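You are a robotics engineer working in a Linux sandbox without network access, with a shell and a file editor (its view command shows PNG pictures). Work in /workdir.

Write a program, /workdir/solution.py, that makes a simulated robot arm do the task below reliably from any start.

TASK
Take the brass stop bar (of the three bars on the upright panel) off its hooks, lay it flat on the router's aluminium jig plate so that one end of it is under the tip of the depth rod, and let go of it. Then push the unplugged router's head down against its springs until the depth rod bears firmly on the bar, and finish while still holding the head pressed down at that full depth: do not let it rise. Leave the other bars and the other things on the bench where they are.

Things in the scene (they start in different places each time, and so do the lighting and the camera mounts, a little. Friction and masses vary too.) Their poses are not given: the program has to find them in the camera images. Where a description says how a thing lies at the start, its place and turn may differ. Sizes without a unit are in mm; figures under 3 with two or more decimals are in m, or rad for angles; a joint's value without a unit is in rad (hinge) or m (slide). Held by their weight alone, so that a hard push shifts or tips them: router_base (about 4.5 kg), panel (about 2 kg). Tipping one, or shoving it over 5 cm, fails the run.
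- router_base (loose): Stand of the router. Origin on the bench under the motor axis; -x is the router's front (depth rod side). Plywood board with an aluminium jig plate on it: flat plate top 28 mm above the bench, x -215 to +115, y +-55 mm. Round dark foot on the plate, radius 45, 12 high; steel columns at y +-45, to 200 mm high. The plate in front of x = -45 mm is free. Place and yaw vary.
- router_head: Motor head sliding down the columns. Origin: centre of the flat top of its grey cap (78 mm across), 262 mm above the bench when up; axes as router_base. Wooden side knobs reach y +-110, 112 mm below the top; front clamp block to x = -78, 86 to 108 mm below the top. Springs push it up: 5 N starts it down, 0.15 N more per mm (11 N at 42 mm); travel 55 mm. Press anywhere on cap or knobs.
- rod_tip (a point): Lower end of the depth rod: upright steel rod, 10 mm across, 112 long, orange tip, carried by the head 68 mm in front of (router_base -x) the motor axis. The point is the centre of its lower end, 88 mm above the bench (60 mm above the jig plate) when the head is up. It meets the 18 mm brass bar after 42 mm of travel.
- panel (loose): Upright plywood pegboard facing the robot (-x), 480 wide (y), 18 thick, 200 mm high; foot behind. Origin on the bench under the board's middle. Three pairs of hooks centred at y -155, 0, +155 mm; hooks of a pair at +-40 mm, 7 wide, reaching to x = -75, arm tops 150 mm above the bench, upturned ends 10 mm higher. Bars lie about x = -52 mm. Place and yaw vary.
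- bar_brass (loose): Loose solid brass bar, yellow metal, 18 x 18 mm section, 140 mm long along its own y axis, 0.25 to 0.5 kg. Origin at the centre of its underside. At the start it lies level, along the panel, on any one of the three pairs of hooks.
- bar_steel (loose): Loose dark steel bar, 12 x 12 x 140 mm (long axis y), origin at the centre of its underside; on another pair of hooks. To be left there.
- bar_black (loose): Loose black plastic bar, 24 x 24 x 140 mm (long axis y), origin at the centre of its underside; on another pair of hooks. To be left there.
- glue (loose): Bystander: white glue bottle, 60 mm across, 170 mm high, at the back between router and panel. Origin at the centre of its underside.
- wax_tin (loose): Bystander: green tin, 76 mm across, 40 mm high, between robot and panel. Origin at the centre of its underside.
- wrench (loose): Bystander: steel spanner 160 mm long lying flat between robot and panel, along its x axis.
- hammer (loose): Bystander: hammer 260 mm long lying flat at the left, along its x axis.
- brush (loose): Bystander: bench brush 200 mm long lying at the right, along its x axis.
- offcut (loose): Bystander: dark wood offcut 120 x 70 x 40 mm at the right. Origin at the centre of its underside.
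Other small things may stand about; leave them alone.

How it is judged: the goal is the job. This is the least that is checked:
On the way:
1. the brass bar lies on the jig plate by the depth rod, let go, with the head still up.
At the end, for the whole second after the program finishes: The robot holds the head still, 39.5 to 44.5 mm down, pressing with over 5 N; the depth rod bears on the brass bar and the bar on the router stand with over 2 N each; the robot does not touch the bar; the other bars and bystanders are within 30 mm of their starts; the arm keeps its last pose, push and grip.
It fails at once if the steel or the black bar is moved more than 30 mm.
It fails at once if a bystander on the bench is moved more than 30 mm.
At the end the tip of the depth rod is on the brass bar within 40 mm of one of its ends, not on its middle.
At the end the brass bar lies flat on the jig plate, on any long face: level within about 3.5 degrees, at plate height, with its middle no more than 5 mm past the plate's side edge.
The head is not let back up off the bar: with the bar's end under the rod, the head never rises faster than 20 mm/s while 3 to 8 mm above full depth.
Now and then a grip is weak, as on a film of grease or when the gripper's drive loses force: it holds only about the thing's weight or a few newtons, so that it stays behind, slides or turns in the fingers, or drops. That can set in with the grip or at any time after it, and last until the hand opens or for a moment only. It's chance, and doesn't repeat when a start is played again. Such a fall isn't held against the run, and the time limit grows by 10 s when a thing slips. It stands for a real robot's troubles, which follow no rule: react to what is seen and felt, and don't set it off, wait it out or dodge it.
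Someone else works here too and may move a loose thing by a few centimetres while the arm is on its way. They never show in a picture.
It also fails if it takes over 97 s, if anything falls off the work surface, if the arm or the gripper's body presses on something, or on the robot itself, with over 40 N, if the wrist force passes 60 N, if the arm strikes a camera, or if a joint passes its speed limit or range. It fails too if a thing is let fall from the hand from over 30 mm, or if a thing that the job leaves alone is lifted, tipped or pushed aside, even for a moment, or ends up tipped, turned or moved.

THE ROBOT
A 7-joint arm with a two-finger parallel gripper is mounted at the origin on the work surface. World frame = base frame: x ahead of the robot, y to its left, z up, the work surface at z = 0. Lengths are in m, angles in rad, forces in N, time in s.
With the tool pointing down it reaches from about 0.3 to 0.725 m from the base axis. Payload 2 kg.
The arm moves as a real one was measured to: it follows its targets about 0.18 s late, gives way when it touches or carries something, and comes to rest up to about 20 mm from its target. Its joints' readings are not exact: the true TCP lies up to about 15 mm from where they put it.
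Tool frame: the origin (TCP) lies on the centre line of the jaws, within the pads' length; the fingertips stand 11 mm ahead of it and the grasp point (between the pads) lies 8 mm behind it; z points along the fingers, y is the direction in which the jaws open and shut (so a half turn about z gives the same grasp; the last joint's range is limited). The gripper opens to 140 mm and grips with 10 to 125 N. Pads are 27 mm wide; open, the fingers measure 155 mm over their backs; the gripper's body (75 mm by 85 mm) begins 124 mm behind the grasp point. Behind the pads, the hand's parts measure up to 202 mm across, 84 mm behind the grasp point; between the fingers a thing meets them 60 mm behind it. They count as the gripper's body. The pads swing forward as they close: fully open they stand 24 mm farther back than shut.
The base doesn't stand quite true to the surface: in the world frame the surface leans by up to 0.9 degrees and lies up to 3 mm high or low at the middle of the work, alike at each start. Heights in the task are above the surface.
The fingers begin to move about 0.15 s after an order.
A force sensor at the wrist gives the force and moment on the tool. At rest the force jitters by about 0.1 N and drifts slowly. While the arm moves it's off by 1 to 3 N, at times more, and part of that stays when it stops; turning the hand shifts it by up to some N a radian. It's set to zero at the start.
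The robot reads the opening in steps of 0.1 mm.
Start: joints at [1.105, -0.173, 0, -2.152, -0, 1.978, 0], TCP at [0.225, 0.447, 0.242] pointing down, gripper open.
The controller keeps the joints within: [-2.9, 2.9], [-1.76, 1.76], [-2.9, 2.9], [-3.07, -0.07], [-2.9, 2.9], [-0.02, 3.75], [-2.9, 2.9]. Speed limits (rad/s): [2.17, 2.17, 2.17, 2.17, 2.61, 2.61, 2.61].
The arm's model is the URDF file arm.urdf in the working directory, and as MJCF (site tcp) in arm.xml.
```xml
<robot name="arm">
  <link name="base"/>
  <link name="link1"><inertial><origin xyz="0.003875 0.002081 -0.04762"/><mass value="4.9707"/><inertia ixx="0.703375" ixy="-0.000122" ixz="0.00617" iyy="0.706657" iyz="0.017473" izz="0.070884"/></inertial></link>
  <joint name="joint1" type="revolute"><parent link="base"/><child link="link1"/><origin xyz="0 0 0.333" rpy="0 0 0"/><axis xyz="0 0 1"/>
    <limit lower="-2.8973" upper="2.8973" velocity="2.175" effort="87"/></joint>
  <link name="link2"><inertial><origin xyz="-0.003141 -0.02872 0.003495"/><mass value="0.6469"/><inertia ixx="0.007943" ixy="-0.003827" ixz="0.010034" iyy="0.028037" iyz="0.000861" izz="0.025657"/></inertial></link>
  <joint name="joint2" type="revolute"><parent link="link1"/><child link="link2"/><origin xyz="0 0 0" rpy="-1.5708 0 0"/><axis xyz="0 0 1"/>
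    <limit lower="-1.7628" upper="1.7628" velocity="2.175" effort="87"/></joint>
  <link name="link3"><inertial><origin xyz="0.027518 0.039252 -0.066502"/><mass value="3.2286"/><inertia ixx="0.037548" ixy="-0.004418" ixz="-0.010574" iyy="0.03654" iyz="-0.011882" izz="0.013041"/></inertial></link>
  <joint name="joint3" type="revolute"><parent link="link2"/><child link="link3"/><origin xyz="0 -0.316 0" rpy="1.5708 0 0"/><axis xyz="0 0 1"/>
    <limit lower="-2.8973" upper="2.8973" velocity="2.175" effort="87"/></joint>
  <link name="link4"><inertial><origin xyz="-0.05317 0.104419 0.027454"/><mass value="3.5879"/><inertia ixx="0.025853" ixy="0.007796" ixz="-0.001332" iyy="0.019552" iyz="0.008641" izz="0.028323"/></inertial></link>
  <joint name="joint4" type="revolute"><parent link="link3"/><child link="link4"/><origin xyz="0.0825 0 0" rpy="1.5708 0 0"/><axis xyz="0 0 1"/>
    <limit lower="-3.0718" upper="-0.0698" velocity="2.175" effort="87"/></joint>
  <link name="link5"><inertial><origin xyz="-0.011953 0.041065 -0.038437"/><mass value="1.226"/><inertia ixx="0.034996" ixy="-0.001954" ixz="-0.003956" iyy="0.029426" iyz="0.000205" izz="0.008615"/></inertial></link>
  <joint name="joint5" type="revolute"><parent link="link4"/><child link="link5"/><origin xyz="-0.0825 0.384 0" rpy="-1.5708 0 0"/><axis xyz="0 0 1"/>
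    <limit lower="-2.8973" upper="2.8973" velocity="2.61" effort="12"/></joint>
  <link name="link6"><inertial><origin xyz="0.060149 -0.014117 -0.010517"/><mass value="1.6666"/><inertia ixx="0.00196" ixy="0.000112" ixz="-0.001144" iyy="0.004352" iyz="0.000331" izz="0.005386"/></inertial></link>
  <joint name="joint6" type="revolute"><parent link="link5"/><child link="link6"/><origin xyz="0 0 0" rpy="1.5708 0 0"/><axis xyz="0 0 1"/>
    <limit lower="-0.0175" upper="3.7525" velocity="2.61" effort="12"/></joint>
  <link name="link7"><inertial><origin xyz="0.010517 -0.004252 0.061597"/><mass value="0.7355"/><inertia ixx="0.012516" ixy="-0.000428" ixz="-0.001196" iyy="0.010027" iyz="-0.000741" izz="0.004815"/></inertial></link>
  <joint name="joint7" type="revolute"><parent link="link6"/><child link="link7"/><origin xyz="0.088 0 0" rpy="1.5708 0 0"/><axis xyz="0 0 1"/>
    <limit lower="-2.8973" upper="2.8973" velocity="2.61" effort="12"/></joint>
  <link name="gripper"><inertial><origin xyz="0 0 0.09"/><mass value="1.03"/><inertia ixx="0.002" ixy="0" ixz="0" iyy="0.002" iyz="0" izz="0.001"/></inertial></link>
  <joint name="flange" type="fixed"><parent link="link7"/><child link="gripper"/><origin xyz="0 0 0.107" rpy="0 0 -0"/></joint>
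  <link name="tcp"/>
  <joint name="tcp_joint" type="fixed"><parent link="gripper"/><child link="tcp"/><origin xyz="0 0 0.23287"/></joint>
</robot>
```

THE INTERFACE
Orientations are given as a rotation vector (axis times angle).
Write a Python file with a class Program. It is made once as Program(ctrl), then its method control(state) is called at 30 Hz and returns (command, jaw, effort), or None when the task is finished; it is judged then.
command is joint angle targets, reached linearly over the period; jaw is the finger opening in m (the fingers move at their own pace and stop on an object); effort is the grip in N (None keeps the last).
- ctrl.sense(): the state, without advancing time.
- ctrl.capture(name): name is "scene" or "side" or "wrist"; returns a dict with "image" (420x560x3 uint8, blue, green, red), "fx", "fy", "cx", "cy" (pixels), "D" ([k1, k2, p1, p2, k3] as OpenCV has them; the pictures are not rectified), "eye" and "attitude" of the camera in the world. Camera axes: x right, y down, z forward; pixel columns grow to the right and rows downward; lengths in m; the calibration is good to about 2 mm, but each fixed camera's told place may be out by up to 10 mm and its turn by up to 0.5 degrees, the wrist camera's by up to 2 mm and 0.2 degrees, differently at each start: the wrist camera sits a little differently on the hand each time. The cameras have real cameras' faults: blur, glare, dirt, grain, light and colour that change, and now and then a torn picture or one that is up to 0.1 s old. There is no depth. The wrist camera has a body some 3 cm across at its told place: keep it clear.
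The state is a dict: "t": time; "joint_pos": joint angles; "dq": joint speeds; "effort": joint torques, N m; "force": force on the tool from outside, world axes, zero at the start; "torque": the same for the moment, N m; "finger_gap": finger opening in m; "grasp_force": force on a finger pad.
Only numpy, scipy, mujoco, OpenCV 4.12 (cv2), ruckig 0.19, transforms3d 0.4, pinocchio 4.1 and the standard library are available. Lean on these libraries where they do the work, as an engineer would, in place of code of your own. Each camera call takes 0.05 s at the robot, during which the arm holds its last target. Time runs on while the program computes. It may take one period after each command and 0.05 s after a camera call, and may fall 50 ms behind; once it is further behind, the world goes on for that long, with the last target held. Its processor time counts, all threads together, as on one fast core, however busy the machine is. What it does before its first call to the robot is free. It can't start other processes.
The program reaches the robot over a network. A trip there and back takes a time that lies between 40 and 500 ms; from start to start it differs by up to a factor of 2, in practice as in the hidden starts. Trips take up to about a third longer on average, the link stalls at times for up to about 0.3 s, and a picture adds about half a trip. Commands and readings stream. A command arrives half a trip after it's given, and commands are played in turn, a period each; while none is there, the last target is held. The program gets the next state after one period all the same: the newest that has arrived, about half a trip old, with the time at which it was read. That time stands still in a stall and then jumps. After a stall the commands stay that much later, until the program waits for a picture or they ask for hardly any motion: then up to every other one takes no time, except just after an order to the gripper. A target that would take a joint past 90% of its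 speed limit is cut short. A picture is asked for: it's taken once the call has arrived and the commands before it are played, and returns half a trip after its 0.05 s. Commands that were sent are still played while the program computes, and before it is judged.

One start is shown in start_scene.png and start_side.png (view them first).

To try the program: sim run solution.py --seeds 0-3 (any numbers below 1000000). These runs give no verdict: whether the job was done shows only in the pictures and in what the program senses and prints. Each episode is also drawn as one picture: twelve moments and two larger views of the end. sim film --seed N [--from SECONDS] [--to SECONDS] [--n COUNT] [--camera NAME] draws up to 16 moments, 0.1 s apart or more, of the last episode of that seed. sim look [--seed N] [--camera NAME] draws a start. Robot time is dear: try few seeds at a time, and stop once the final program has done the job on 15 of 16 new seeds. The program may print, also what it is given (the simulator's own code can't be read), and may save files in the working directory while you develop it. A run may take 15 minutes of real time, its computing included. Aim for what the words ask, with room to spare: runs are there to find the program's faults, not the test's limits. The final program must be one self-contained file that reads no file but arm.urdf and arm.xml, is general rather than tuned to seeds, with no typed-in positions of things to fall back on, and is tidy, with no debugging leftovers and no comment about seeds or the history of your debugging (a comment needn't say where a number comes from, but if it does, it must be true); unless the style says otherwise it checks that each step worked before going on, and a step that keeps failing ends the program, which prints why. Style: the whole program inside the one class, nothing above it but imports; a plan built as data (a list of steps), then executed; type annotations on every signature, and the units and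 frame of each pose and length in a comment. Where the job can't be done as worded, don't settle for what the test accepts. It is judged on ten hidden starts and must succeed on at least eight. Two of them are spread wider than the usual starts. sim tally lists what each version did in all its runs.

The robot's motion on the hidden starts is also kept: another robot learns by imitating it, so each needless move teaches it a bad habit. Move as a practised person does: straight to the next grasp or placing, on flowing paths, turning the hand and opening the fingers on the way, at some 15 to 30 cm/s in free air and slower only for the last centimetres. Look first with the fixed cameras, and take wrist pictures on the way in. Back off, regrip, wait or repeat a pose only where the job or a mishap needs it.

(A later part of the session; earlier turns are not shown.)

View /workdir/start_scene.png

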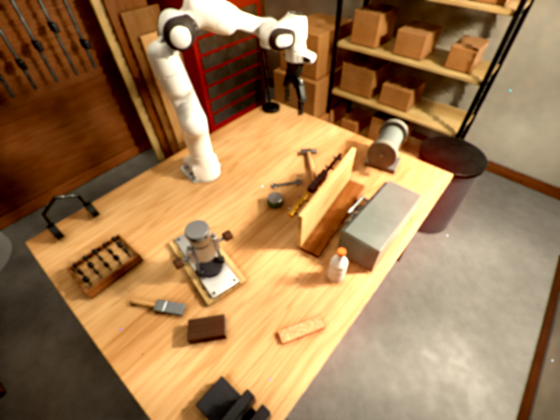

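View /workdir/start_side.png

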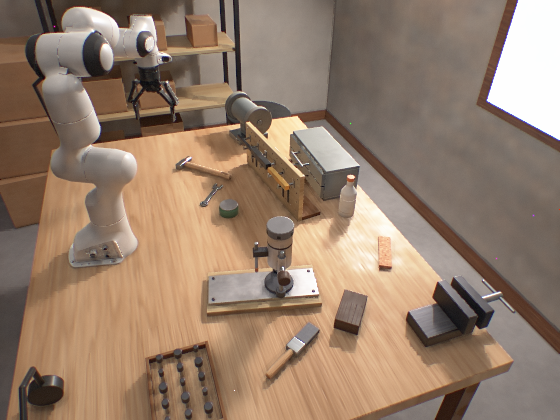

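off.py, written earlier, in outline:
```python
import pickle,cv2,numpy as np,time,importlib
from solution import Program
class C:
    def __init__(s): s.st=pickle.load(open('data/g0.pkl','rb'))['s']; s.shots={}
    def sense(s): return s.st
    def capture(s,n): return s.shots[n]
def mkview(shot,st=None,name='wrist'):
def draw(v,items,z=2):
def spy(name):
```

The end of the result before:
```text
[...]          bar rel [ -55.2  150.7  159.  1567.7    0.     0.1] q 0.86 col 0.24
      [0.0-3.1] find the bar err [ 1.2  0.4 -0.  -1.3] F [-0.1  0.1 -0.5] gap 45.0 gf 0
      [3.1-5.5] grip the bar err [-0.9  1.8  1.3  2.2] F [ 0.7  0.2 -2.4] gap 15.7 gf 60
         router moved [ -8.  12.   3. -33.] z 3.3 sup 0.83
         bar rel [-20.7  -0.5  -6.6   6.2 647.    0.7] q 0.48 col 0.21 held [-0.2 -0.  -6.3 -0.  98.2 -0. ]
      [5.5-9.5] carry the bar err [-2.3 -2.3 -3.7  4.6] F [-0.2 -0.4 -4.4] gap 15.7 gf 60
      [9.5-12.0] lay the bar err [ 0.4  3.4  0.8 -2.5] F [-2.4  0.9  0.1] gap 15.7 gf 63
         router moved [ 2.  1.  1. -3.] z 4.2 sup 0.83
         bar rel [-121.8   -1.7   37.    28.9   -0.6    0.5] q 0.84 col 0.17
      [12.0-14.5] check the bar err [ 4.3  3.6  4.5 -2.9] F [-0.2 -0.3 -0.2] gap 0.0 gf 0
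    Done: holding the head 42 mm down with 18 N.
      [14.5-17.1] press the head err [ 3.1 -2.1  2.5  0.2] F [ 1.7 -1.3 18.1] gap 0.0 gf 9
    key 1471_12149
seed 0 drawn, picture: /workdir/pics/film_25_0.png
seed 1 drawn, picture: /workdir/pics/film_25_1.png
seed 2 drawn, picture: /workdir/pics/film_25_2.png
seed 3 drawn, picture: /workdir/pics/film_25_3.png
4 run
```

```bash
cd /workdir; cat > show.py <<'E'
import sys
from off import *
rows=[]
for k in sys.argv[1:]:
    d=pickle.load(open(f'data/r_{k}.pkl','rb')); ims=[]
    for s in d['shots']:
        if s['name']!='wrist': continue
        v=mkview(s['shot'],s['st']); im=draw(v,[(f[0],f[1]) for f in s['fits']])[:700,350:850]; cv2.putText(im,'%s %.1f'%(s['step'],s['st']['t']),(5,25),0,.8,(255,255,255),2); ims.append(im)
    rows+=ims
rows+=[rows[0]*0]*(-len(rows)%4)
cv2.imwrite('t.png',np.vstack([np.hstack(rows[i:i+4]) for i in range(0,len(rows),4)]))
E
python show.py 1676_12426 1471_12149 1648_12221
cat > lg.py <<'E'
import sys
from off import *
np.set_printoptions(precision=1)
d=pickle.load(open(f'data/r_{sys.argv[1]}.pkl','rb'))
for i,(st,pose,cur,jaw,load) in enumerate(d['log']):
    if float(sys.argv[2])<st['t']<float(sys.argv[3]) and i%int(sys.argv[4])==0: print('%.2f'%st['t'],cur[:5],pose[:3]*1e3,(P._hand_pose(st['joint_pos'])-pose)*1e3,'F',st['force'],'T',st['torque']*100,'gap %.1f gf %.0f'%(st['finger_gap']*1e3,st['grasp_force']),jaw,round(load,1))
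E
python lg.py 1676_12426 3.3 17 4
```

View /workdir/t.png

View /workdir/pics/film_25_3.png

```text
3.63 grip  [458.2 214.4 248.5] [-0.3 -0.8  0.5 -1.1 -1.1  0.3] F [-1.2 -0.2 -0.1] T [-23.2 -11.3   0.4] gap 45.0 gf 0 0.045 0.0
3.76 grip  [462.8 212.3 242.8] [-4.9  1.4  6.2  7.2 -1.4  3.4] F [-1.1 -0.2  0.1] T [-23.3 -10.6   1.4] gap 45.0 gf 0 0.045 0.0
3.90 grip  [473.2 207.4 228.3] [-15.3   6.3  20.7  26.2  -2.1  10.2] F [-1.  -0.4 -0. ] T [-23.  -10.4   0.6] gap 45.0 gf 0 0.045 0.0
4.03 grip  [478.6 204.9 207.1] [-19.9   9.   41.3  35.6  -2.4  12.7] F [-1.8  0.1  1. ] T [-22.6  -2.6   2. ] gap 45.0 gf 0 0.045 0.0
4.17 grip  [479.1 204.6 190.7] [-13.7   8.9  51.8  30.7  -1.6   2. ] F [-1.6 -0.4  1.3] T [-16.1  -3.5   1. ] gap 45.0 gf 0 0.045 0.0
4.30 grip  [479.1 204.6 182.6] [-4.7  5.2 43.7 15.7 -0.1 -5.9] F [-0.5 -0.5  1.2] T [-25.2 -10.5  -0.3] gap 45.0 gf 0 0.045 0.0
4.43 grip  [479.1 204.6 175.9] [-0.3  2.6 28.   6.6  0.8 -3.3] F [-1.  -0.3 -0.3] T [-28.7 -11.7  -0.1] gap 45.0 gf 0 0.045 0.0
4.56 grip  [479.1 204.6 169.6] [ 0.2  2.  17.7  3.9  1.5  3.2] F [-0.3  0.3 -1.1] T [-27.7 -10.2   0.4] gap 45.0 gf 0 0.045 0.0
4.70 grip  [479.1 204.6 167.8] [ 0.3  1.9 10.2  2.8  1.4  5.7] F [-1.  -0.3 -0. ] T [-25.5  -9.6  -0. ] gap 45.0 gf 0 0.045 0.0
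4.80 grip  [479.1 204.6 167.8] [0.4 1.8 6.8 2.5 1.1 4.5] F [-0.8 -0.2 -0.1] T [-24.1  -8.6   0.4] gap 45.0 gf 0 0.045 0.0
4.96 grip  [479.1 204.6 167.8] [-0.1  1.5  2.5  2.3  0.9  3.4] F [-0.9 -0.1 -0.1] T [-25.   -7.3   0.7] gap 45.0 gf 0 0.045 0.0
5.10 grip  [479.1 204.6 167.8] [-0.4  1.3  1.1  2.3  1.   3.9] F [-0.9 -0.3 -0.1] T [-24.8  -8.6   1.1] gap 45.0 gf 0 0.0 0.0
5.22 grip  [479.1 204.6 167.8] [-0.4  1.4  1.1  2.2  0.9  3.7] F [-0.9 -0.   0.1] T [-23.8  -7.1   1.2] gap 45.0 gf 0 0.0 0.0
5.36 grip  [479.1 204.6 167.8] [-0.4  1.4  1.1  2.2  0.9  3.6] F [-1.  -0.1  0.5] T [-23.5  -8.    0.7] gap 37.1 gf 0 0.0 0.0
5.49 carry [479.1 204.6 168. ] [0.2 1.6 1.2 2.4 0.5 1.7] F [-1.3 -0.7  5. ] T [-27.7  36.3   5.9] gap 14.4 gf 63 0.0 -3.7
5.62 carry [479.1 204.6 173.1] [ 0.3  1.7 -3.9  2.5  0.5  1.3] F [-1.6 -0.5  3.2] T [-31.7  17.8   4.5] gap 14.4 gf 63 0.0 -3.7
5.77 carry [479.1 204.6 189.8] [  0.4   1.7 -20.5   2.5   0.5   1. ] F [-1.3 -0.4 -0. ] T [-35.6  10.    4.2] gap 14.4 gf 62 0.0 -3.7
5.90 carry [478.3 200.3 217.9] [  1.3   6.1 -48.4  23.9   0.4   0.7] F [-0.8 -0.3 -4.7] T [-41.8 -20.2   0.1] gap 14.4 gf 62 0.0 -3.7
6.02 carry [472.4 169.1 233.7] [  6.1  37.4 -61.1 179.5  -0.1   6.7] F [-1.3  0.1 -6. ] T [-42.4 -14.3   0.9] gap 14.4 gf 62 0.0 -3.7
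6.17 carry [465.5 132.5 235.2] [ 13.   74.2 -45.1 354.6   0.6  14.5] F [-1.3  1.  -5.3] T [-20.1 -19.8   2.7] gap 14.4 gf 62 0.0 -3.7
6.29 carry [458.6  95.8 233.9] [ 20.7 101.9 -20.7 461.8   0.4  12.1] F [-2.   1.7 -3.8] T [ 8.4 -8.6  1.5] gap 14.4 gf 62 0.0 -3.7
6.42 carry [451.6  59.2 232.6] [ 30.  108.8  -0.5 494.6   0.6  -3.5] F [-1.   1.3 -3.5] T [-12.7 -12.2  -0.6] gap 14.4 gf 62 0.0 -3.7
6.56 carry [444.7  22.5 231.3] [ 32.2 103.4   6.3 500.9   1.9  -5. ] F [-1.3 -1.5 -3.8] T [-41.5 -10.6  -0.6] gap 14.4 gf 62 0.0 -3.7
6.68 carry [437.7 -14.1 230. ] [ 29.2 100.8   5.6 512.8   6.1   3.5] F [ 1.1 -0.8 -3.8] T [-49.7  10.5   1.5] gap 14.4 gf 62 0.0 -3.7
6.83 carry [430.8 -50.8 228.7] [ 26.1  97.3   3.5 502.1   9.2   6.3] F [ 0.7 -0.4 -4.3] T [-40.7  13.6  -0.2] gap 14.4 gf 62 0.0 -3.7
6.96 carry [423.9 -87.5 227.4] [ 24.7  97.8   2.7 503.   10.    5. ] F [-0.3 -0.1 -4.2] T [-35.2  19.7   0.5] gap 14.4 gf 62 0.0 -3.7
7.10 carry [ 416.9 -124.1  226. ] [ 23.3  95.7   2.8 492.2   9.5   2.4] F [ 0.7  0.4 -3.8] T [-30.3  24.5  -0.2] gap 14.4 gf 62 0.0 -3.7
7.22 carry [ 410.  -160.8  224.7] [ 22.9  97.8   3.2 503.8   8.2  -0.3] F [ 0.6  0.  -4.5] T [-27.   29.2  -0.3] gap 14.4 gf 62 0.0 -3.7
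7.37 carry [ 403.1 -197.4  223.4] [ 21.6  95.4   3.3 492.5   6.7  -2.7] F [ 0.8 -0.1 -4.5] T [-19.8  37.1  -0.6] gap 14.4 gf 62 0.0 -3.7
7.49 carry [ 396.1 -234.1  221.9] [ 21.3  97.7   5.  503.8   4.2  -5.1] F [ 0.8 -0.2 -3.5] T [-13.7  34.   -0.9] gap 14.4 gf 62 0.0 -3.7
7.63 carry [ 389.4 -269.8  214.1] [ 18.7  95.1  12.6 487.5  -2.1  -8.3] F [ 0.5 -0.8 -4.5] T [-7.8 39.2 -0.7] gap 14.4 gf 62 0.0 -3.7
7.76 carry [ 385.  -292.7  188.3] [ 14.1  84.9  36.9 430.8  -5.7  -9.1] F [ 0.3 -0.3 -4. ] T [ 2.2 46.1 -1.6] gap 14.4 gf 62 0.0 -3.7
7.89 carry [ 384.9 -293.6  160.3] [  6.3  50.3  62.4 254.4 -10.1  -8.5] F [ 1.3 -0.6 -3.1] T [ 7.8 45.4 -2.4] gap 14.4 gf 62 0.0 -3.7
8.03 carry [ 384.9 -293.6  144.5] [  0.9  16.8  67.6  97.7 -18.7  -7.9] F [-0.2 -2.9 -3.4] T [-13.8  58.9  -9.3] gap 14.4 gf 62 0.0 -3.7
8.16 carry [ 384.9 -293.6  140.1] [ -0.6  -1.7  46.8  27.4 -18.8  -6. ] F [-0.1 -3.7 -3.7] T [-18.9  44.   -7.4] gap 14.4 gf 62 0.0 -3.7
8.29 carry [ 384.9 -293.6  140. ] [-0.2 -3.9 17.4 12.2 -7.3 -4.1] F [ 1.7 -1.6 -6.3] T [15.5 34.2 -2.7] gap 14.4 gf 62 0.0 -3.7
8.43 carry [ 384.9 -293.6  140. ] [-1.2 -2.6 -1.8  9.8  5.2 -3.1] F [ 0.5 -1.9 -6.3] T [16.3 38.8 -2.2] gap 14.4 gf 62 0.0 -3.7
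8.57 lay t [ 384.9 -293.6  140. ] [-1.2 -2.6 -5.3  9.4  7.9 -2.9] F [ 0.7 -1.1 -4.4] T [17.8 41.7 -1.9] gap 14.4 gf 62 0.0 -3.7
9.12 lay t [ 386.4 -294.8  137.6] [-2.  -1.9 -2.5 10.2  5.1 -3.1] F [ 0.9 -1.6 -4.7] T [12.4 34.  -2.2] gap 14.4 gf 62 0.0 -3.7
9.23 lay t [ 393.  -300.   126.9] [-8.4  3.3  8.5 11.1  4.4 -2.7] F [ 0.7 -1.7 -4.8] T [ 8.8 33.5 -2.8] gap 14.4 gf 62 0.0 -3.7
9.38 lay t [ 404.6 -309.2  108.1] [-18.8  12.9  29.    9.3   0.6  -1.9] F [ 0.9 -1.3 -4.1] T [15.6 36.3 -2.2] gap 14.4 gf 62 0.0 -3.7
9.45 lay t [ 418.2 -319.8   87.8] [-31.4  23.4  49.7  12.3  -1.7  -1.3] F [ 0.6 -1.2 -4.4] T [20.2 42.3 -1.5] gap 14.4 gf 62 0.0 -3.7
9.64 lay t [ 432.  -330.2   72. ] [-37.9  28.8  59.7   7.3 -16.2  -0.8] F [ 1.5 -2.  -3.2] T [16.3 37.6 -3. ] gap 14.4 gf 62 0.0 -3.7
9.76 lay t [ 441.  -336.6   64.8] [-40.   29.9  55.6   2.4 -18.4  -0.3] F [ 0.5 -1.3 -3.6] T [25.6 47.7 -2.1] gap 14.4 gf 62 0.0 -3.7
9.90 lay t [ 445.1 -339.5   59.8] [-32.   23.9  41.9  -4.1 -18.2   0.6] F [-0.1 -0.9 -4.7] T [21.2 45.1 -2.2] gap 14.4 gf 62 0.0 -3.7
10.05 lay t [ 447.1 -340.9   53.8] [-19.   15.1  28.4  -7.4 -12.6   1.5] F [ 1.  -1.2 -5.4] T [14.9 35.1 -2.8] gap 14.4 gf 62 0.0 -3.7
10.18 lay t [ 447.7 -341.4   48.5] [-8.5  8.5 21.6 -7.7 -7.4  2. ] F [ 1.3 -1.5 -5.3] T [ 9.9 28.3 -2.1] gap 14.4 gf 62 0.0 -3.7
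10.30 lay t [ 447.8 -341.4   47.8] [-2.4  4.8 16.  -7.6 -5.6  2.3] F [ 1.4 -2.1 -4.4] T [11.5 28.5 -2.4] gap 14.4 gf 62 0.0 -3.5
10.45 lay t [ 447.8 -341.4   47.8] [ 1.3  2.4 10.5 -7.4 -6.   2.3] F [ 1.  -1.4 -4.7] T [12.5 31.9 -2.8] gap 14.4 gf 62 0.0 -1.2
10.57 lay t [ 447.8 -341.4   47.8] [ 1.9  2.   7.  -7.3 -5.1  2.4] F [ 0.8 -1.9 -4.7] T [14.2 35.1 -2. ] gap 14.4 gf 62 0.0 0.0
10.71 lay t [ 447.8 -341.4   47.8] [ 2.4  1.6  5.9 -7.3 -5.9  2.3] F [ 0.9 -1.6 -2.6] T [ 8.7 27.2 -2.6] gap 14.4 gf 62 0.0 0.0
10.84 lay t [ 447.8 -341.4   47.8] [ 2.4  1.7  5.5 -7.3 -5.6  2.3] F [ 0.5 -1.1 -0.7] T [ 6.8 23.8 -1.6] gap 14.4 gf 62 0.045 0.0
10.97 lay t [ 447.8 -341.4   47.8] [ 2.4  1.7  5.6 -7.3 -5.6  2.3] F [ 0.4 -1.5 -0.7] T [ 6.9 25.1 -1.8] gap 14.4 gf 62 0.045 0.0
11.12 lay t [ 447.8 -341.4   47.8] [ 2.4  1.7  5.6 -7.3 -5.6  2.3] F [ 0.2 -1.3 -0.8] T [ 6.  24.  -1.9] gap 14.4 gf 62 0.045 0.0
11.23 check [ 447.8 -341.4   48.5] [ 2.7  1.5  5.1 -7.3 -6.2  2.3] F [ 0.9 -1.1  0.1] T [ 9.3 25.7 -1.6] gap 36.7 gf 0 0.045 0.0
11.38 check [ 447.2 -341.    56.1] [ 4.3  0.3 -1.6 -7.2 -8.3  2.3] F [ 0.7 -1.9 -0. ] T [ 9.6 24.2 -1.9] gap 45.0 gf 0 0.045 0.0
11.52 check [ 445.7 -339.8   75.9] [  6.1  -1.1 -21.   -7.1  -9.    2.3] F [ 0.7 -1.4  0.1] T [10.2 26.  -2.3] gap 45.0 gf 0 0.045 0.0
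11.65 check [ 443.8 -338.2  107.4] [  8.6  -3.  -51.6  -7.2  -9.    2.3] F [ 0.8 -1.3 -0.1] T [10.1 26.8 -2. ] gap 45.0 gf 0 0.045 0.0
11.78 check [ 443.8 -338.1  144.4] [  8.4  -2.9 -82.5  -7.   -7.1   2.5] F [ 1.  -1.8 -1. ] T [ 9.6 24.6 -2.3] gap 45.0 gf 0 0.045 0.0
11.92 check [ 445.6 -339.3  181.7] [  6.1  -1.1 -98.6  -6.7  -8.1   2.7] F [ 1.6 -1.8 -1. ] T [ 8.4 22.5 -2.1] gap 45.0 gf 0 0.0 0.0
12.05 check [ 448.5 -341.3  218.9] [   2.2    2.  -101.    -6.4  -13.2    3. ] F [ 0.7 -1.3 -1.6] T [ 6.6 22.3 -1.5] gap 45.0 gf 0 0.0 0.0
12.17 check [ 451.6 -343.5  256. ] [  -1.5    5.4 -101.3   -6.2  -20.8    3.2] F [ 0.8 -1.7 -0.8] T [ 6.7 21.  -1.4] gap 39.1 gf 0 0.0 0.0
12.32 check [ 458.3 -348.2  292.3] [ -8.6  11.4 -90.2  -5.8 -28.7   3.6] F [ 1.  -1.1 -0. ] T [ 7.5 21.6 -2.6] gap 2.1 gf 0 0.0 0.0
12.44 check [ 478.8 -362.7  318.5] [-28.5  26.3 -80.   -5.3 -40.2   3.6] F [-0.2 -0.7  0.8] T [ 7.8 20.7 -1.4] gap 0.0 gf 0 0.0 0.0
12.57 check [ 508.3 -383.7  320.5] [-56.2  46.4 -47.4  -4.9 -49.7   3.5] F [ 0.8 -0.1 -0.4] T [ 5.3 16.3 -2.4] gap 0.0 gf 0 0.0 0.0
12.72 check [ 532.3 -400.8  316.1] [-73.6  59.1  -1.5  -4.7 -55.4   3.4] F [-0.9 -1.   0.6] T [14.2 32.4 -1.4] gap 0.0 gf 0 0.0 0.0
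12.85 check [ 546.5 -411.   313.5] [-69.2  56.4  27.3  -4.7 -60.3   3.9] F [-0.8 -0.7  2.8] T [11.9 27.  -1.2] gap 0.0 gf 0 0.0 0.0
12.97 check [ 551.3 -414.3  312.7] [-50.5  43.4  31.3  -4.7 -52.2   4.5] F [ 1.1 -1.6  2.7] T [ 1.6 14.4 -1.7] gap 0.0 gf 0 0.0 0.0
13.11 check [ 551.5 -414.5  312.6] [-24.   24.4  18.2  -4.4 -28.8   4.5] F [ 1.8 -1.6 -0.1] T [-10.    1.1  -2.3] gap 0.0 gf 0 0.0 0.0
13.24 check [ 551.5 -414.5  312.6] [ -7.   12.1   4.6  -4.3 -11.1   4.1] F [ 1.9 -2.2 -1.1] T [-13.2  -3.   -2.1] gap 0.0 gf 0 0.0 0.0
13.36 check [ 551.5 -414.5  312.6] [ 0.5  6.6 -0.4 -4.3 -5.2  3.6] F [ 1.7 -1.9 -1. ] T [-12.   -1.1  -1.6] gap 0.0 gf 0 0.0 0.0
13.94 press [ 551.6 -414.1  311.1] [  3.8   4.2  10.6  -3.8 -10.6   4.6] F [ 0.8 -1.5 -0.1] T [-3.4  8.1 -2.6] gap 0.0 gf 0 0.0 0.0
14.07 press [ 551.9 -411.8  302.2] [ 3.5  1.9 19.5 -0.4 -4.5 11.5] F [ 1.  -1.5 -0.1] T [-3.8  8.7 -1. ] gap 0.0 gf 0 0.0 0.0
14.21 press [ 552.3 -409.4  290.1] [ 3.1 -0.4 31.6  2.8  1.7 18.3] F [ 1.  -1.6  0.4] T [-5.1  6.9 -1.8] gap 0.0 gf 0 0.0 0.0
14.34 press [ 552.4 -408.6  282.1] [ 5.4 -2.3 36.   1.1 -1.9 17.6] F [ 0.5 -1.7  1.1] T [-4.2 11.4 -1.7] gap 0.0 gf 0 0.0 0.0
14.47 press [ 552.5 -408.3  275.4] [ 9.7 -3.3 31.1 -2.3 -9.4 12. ] F [ 1.  -1.6  0.4] T [-3.   7.4 -2.3] gap 0.0 gf 0 0.0 3.6
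14.61 press [ 552.5 -408.1  268.8] [11.5 -1.5 24.7 -3.5 -9.4  7.1] F [ 1.1 -1.6 -0.1] T [ 3.4  6.3 -2.3] gap 0.0 gf 0 0.0 5.8
14.74 press [ 552.5 -408.   262.1] [10.7  0.6 20.8 -4.1 -5.   5. ] F [ 0.8 -1.6  0.3] T [ 2.3  5.8 -1.7] gap 0.0 gf 0 0.0 6.8
14.85 press [ 552.5 -408.   255.4] [10.3  0.9 21.7 -4.6 -5.7  4.5] F [ 0.8 -1.6  6. ] T [ 2.8  4.4 -1.4] gap 0.0 gf 3 0.0 7.9
15.00 press [ 552.5 -408.   248.8] [ 10.2   1.   24.2  -4.9 -10.5   4.3] F [ 1.1 -1.9  7.3] T [-5.6 -1.9 -0.5] gap 0.0 gf 4 0.0 8.9
15.14 press [ 552.5 -408.   242.1] [ 10.2   0.9  25.2  -5.1 -13.    4.2] F [ 0.9 -1.6  8.4] T [-9.8 -4.  -0.9] gap 0.0 gf 4 0.0 10.0
15.27 press [ 552.5 -408.   236.3] [ 10.2   0.9  24.4  -5.1 -13.1   4. ] F [ 1.5 -2.   9.3] T [-10.6  -4.9  -0.8] gap 0.0 gf 5 0.0 11.0
15.41 press [ 552.5 -408.   235.4] [ 10.2   0.9  17.5  -5.1 -12.9   3.7] F [ 1.6 -2.4 10.8] T [-14.2  -6.4  -0.2] gap 0.0 gf 5 0.0 11.3
15.53 press [ 552.5 -408.   235.4] [ 10.2   0.8  11.2  -5.  -13.    3.6] F [ 1.6 -2.4 10.8] T [-20.1 -13.   -0. ] gap 0.0 gf 6 0.0 13.0
15.67 press [ 552.5 -408.   235.4] [ 10.2   0.8   6.6  -4.9 -13.3   3.4] F [ 2.2 -2.3 10.7] T [-26.  -22.3  -0.5] gap 0.0 gf 6 0.0 16.6
15.79 press [ 552.5 -408.   235.4] [ 10.2   0.8   5.2  -4.8 -13.2   3.4] F [ 2.6 -2.4 11.7] T [-33.6 -29.8   0.3] gap 0.0 gf 6 0.0 20.0
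15.93 press [ 552.5 -408.   235.4] [ 10.2   0.8   3.7  -4.7 -13.4   3.3] F [ 1.5 -1.7 15.3] T [-15.5   4.1   0.8] gap 0.0 gf 7 0.0 21.0
16.05 press [ 552.5 -408.   235.4] [ 10.    0.9   3.6  -4.7 -13.1   3.3] F [ 2.2 -2.6 18.2] T [-38.7 -34.7  -0.3] gap 0.0 gf 9 0.0 21.0
```

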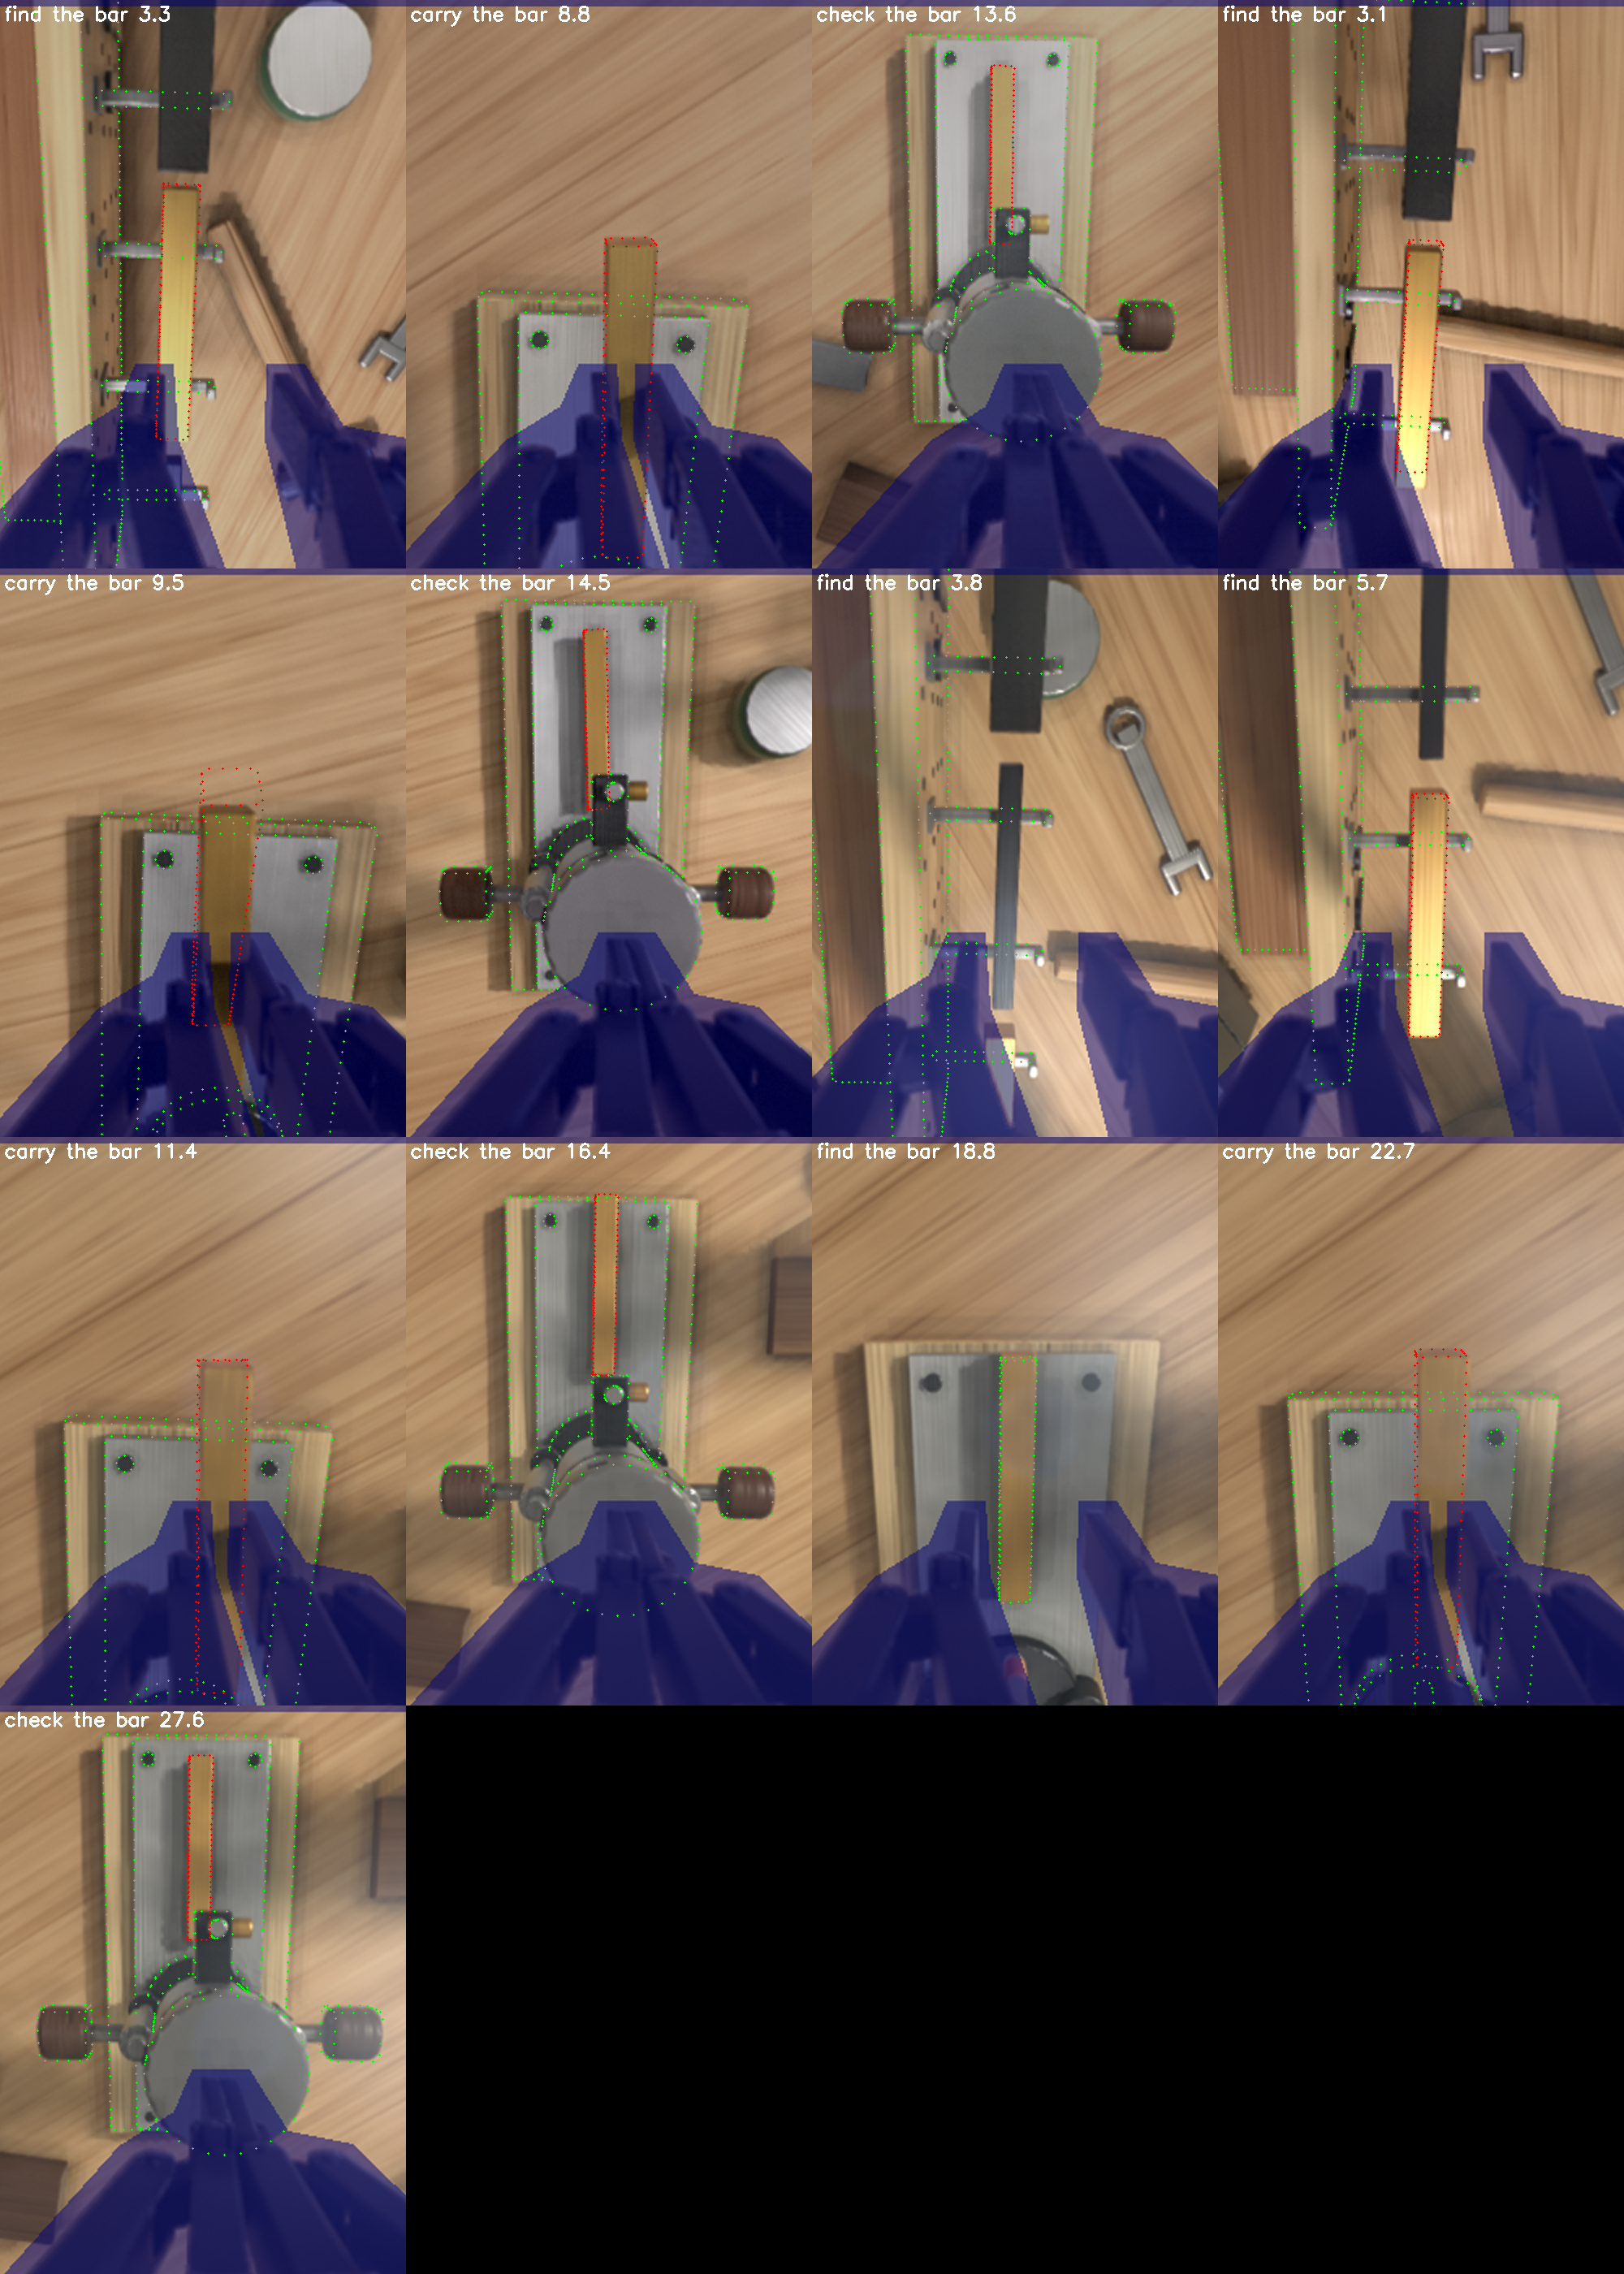

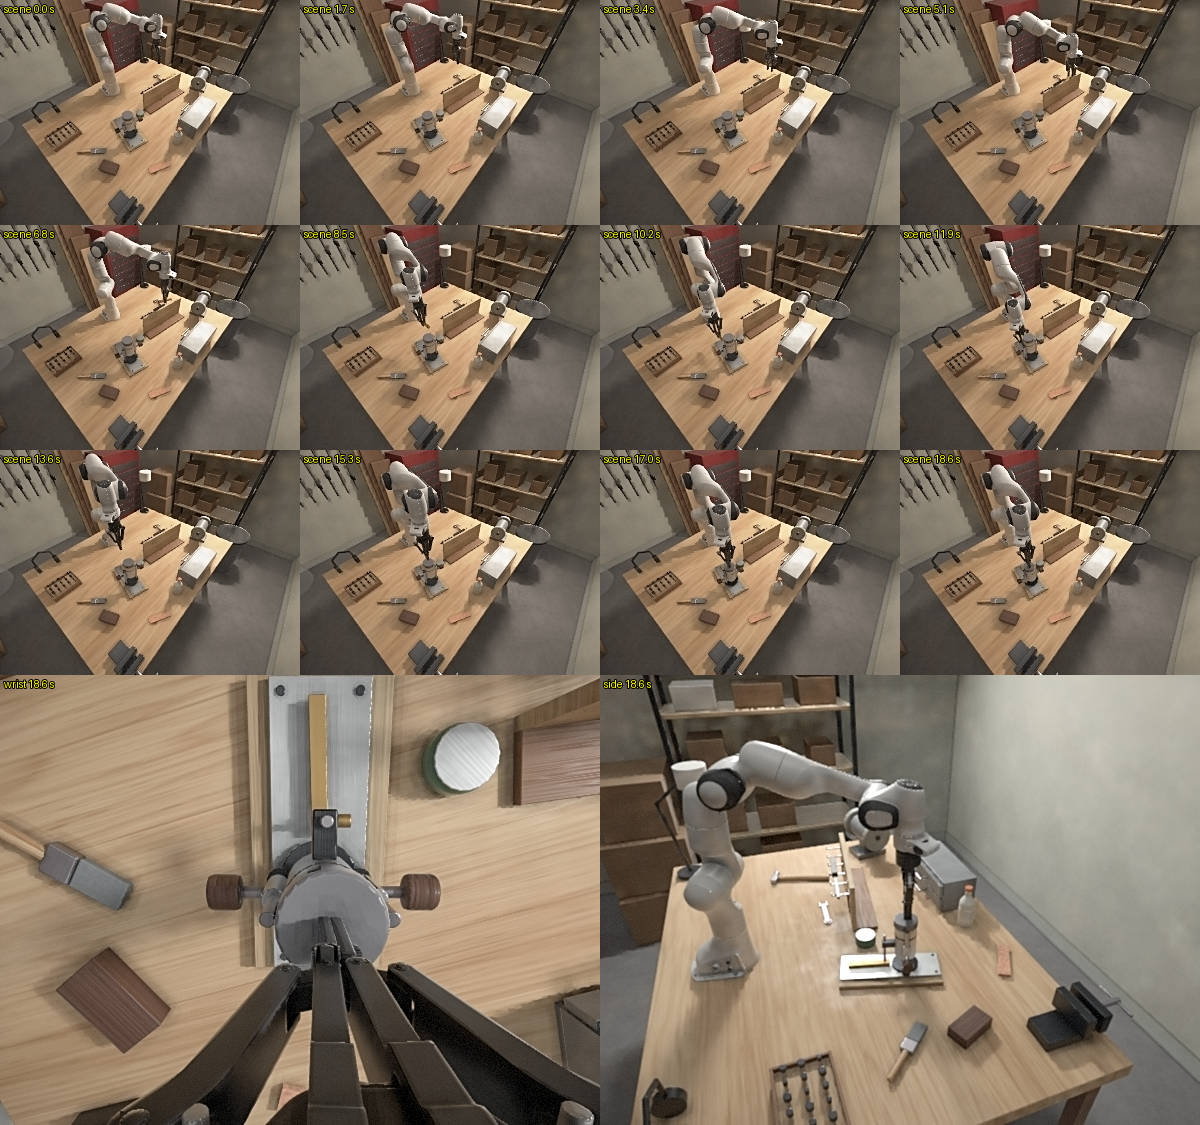

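```bash
cd /workdir; cat > pf.py <<'E'
from off import *
import glob,sys
S=[]
for n in('0.539','0.504','0.508'):
    d=pickle.load(open(f'data/e_{n}.pkl','rb'))
    S+=[(n+t,sh,st,np.r_[d['p'],0,0]) for t,sh,st in d['pics'][:3]]
for f in sorted(glob.glob('data/r_*')):
    d=pickle.load(open(f,'rb'))
    S+=[(f[7:-4],s['shot'],s['st'],s['before']['panel']) for s in d['shots'] if s['name']=='wrist' and s['step']=='find the bar' and s['before']['bar_is']=='hung']
ims=[]
for n,sh,st,p in S:
    v=mkview(sh,st); P.panel=p; P._sight_panel(v); p=P.panel; out=[]
    ray=P._compose(p,[-.04,np.clip(P._relative(p,v.hand)[1],-.2,.2),.16,0,0,0])[:3]-v.eye; ray/=ray[2]
    for dz in(-.012,-.006,0,.006,.012,.018):
        g=p*[1,1,1,1,0,0]; g[:3]+=ray*dz
        q,s=P._refine(P.shapes['bare panel'],v,g,P.STANDING); out.append((s,q))
    print(n,'%.1f'%(p[2]*1e3),' '.join('%.1f/%.2f'%(q[2]*1e3,s) for s,q in out), max(out,key=lambda o:o[0])[1][4:])
    ims.append(draw(v,[('bare panel',max(out,key=lambda o:o[0])[1])],3)[:1000,400:1050])
cv2.imwrite('t.png',np.vstack([np.hstack([ims[i] for i in r]) for r in((2,5,9),(10,11,12))]))
E
export OMP_NUM_THREADS=1 OPENBLAS_NUM_THREADS=1; python pf.py
```

View /workdir/t.png

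```text
0.539p0 4.7 -3.7/0.68 4.6/0.72 4.9/0.73 5.1/0.74 5.3/0.72 19.6/0.30 [-0.011 -0.002]
0.539p1 4.7 -7.0/0.66 4.5/0.72 4.7/0.72 4.7/0.41 15.8/0.31 16.7/0.27 [-0.011 -0.001]
0.539p2 2.2 1.6/0.71 1.9/0.72 2.3/0.72 6.0/0.66 6.8/0.57 21.5/0.34 [-0.007 -0.013]
0.504p0 4.0 3.9/0.80 4.1/0.81 4.3/0.81 4.7/0.81 5.0/0.79 12.3/0.67 [ 0.008 -0.001]
0.504p1 2.9 2.4/0.65 3.5/0.78 4.1/0.77 4.9/0.77 4.1/0.59 25.5/0.45 [0.005 0.   ]
0.504p2 -1.7 -3.4/0.81 -1.8/0.76 -1.3/0.76 -0.7/0.74 5.4/0.48 16.8/0.42 [ 0.019 -0.005]
0.508p0 -0.6 -0.7/0.58 -0.7/0.78 -0.2/0.78 4.1/0.78 5.8/0.79 7.1/0.76 [0.009 0.002]
0.508p1 -1.5 -11.7/0.50 -0.7/0.56 -1.1/0.70 -0.1/0.71 4.6/0.63 16.5/0.43 [0.012 0.   ]
0.508p2 -3.4 -4.7/0.64 -3.4/0.58 -3.6/0.69 -1.5/0.64 5.7/0.58 9.8/0.51 [ 0.012 -0.001]
1471_12149 -11.8 -20.8/0.56 -13.5/0.68 -11.6/0.73 -8.3/0.77 -0.2/0.74 1.9/0.65 [ 0.011 -0.   ]
1648_12221 -0.1 -0.6/0.66 0.0/0.67 0.2/0.67 4.4/0.73 5.2/0.71 14.4/0.41 [0.005 0.001]
1648_12221 -1.9 -10.9/0.59 -2.5/0.69 2.2/0.71 2.8/0.71 3.1/0.70 15.7/0.43 [0.006 0.001]
1674_12286 2.9 1.7/0.71 3.0/0.69 3.6/0.69 4.7/0.68 5.6/0.68 25.4/0.37 [-0.007  0.001]
1676_12426 4.6 -3.6/0.64 4.9/0.72 5.1/0.71 5.3/0.40 19.6/0.33 20.3/0.30 [-0.014 -0.001]
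```

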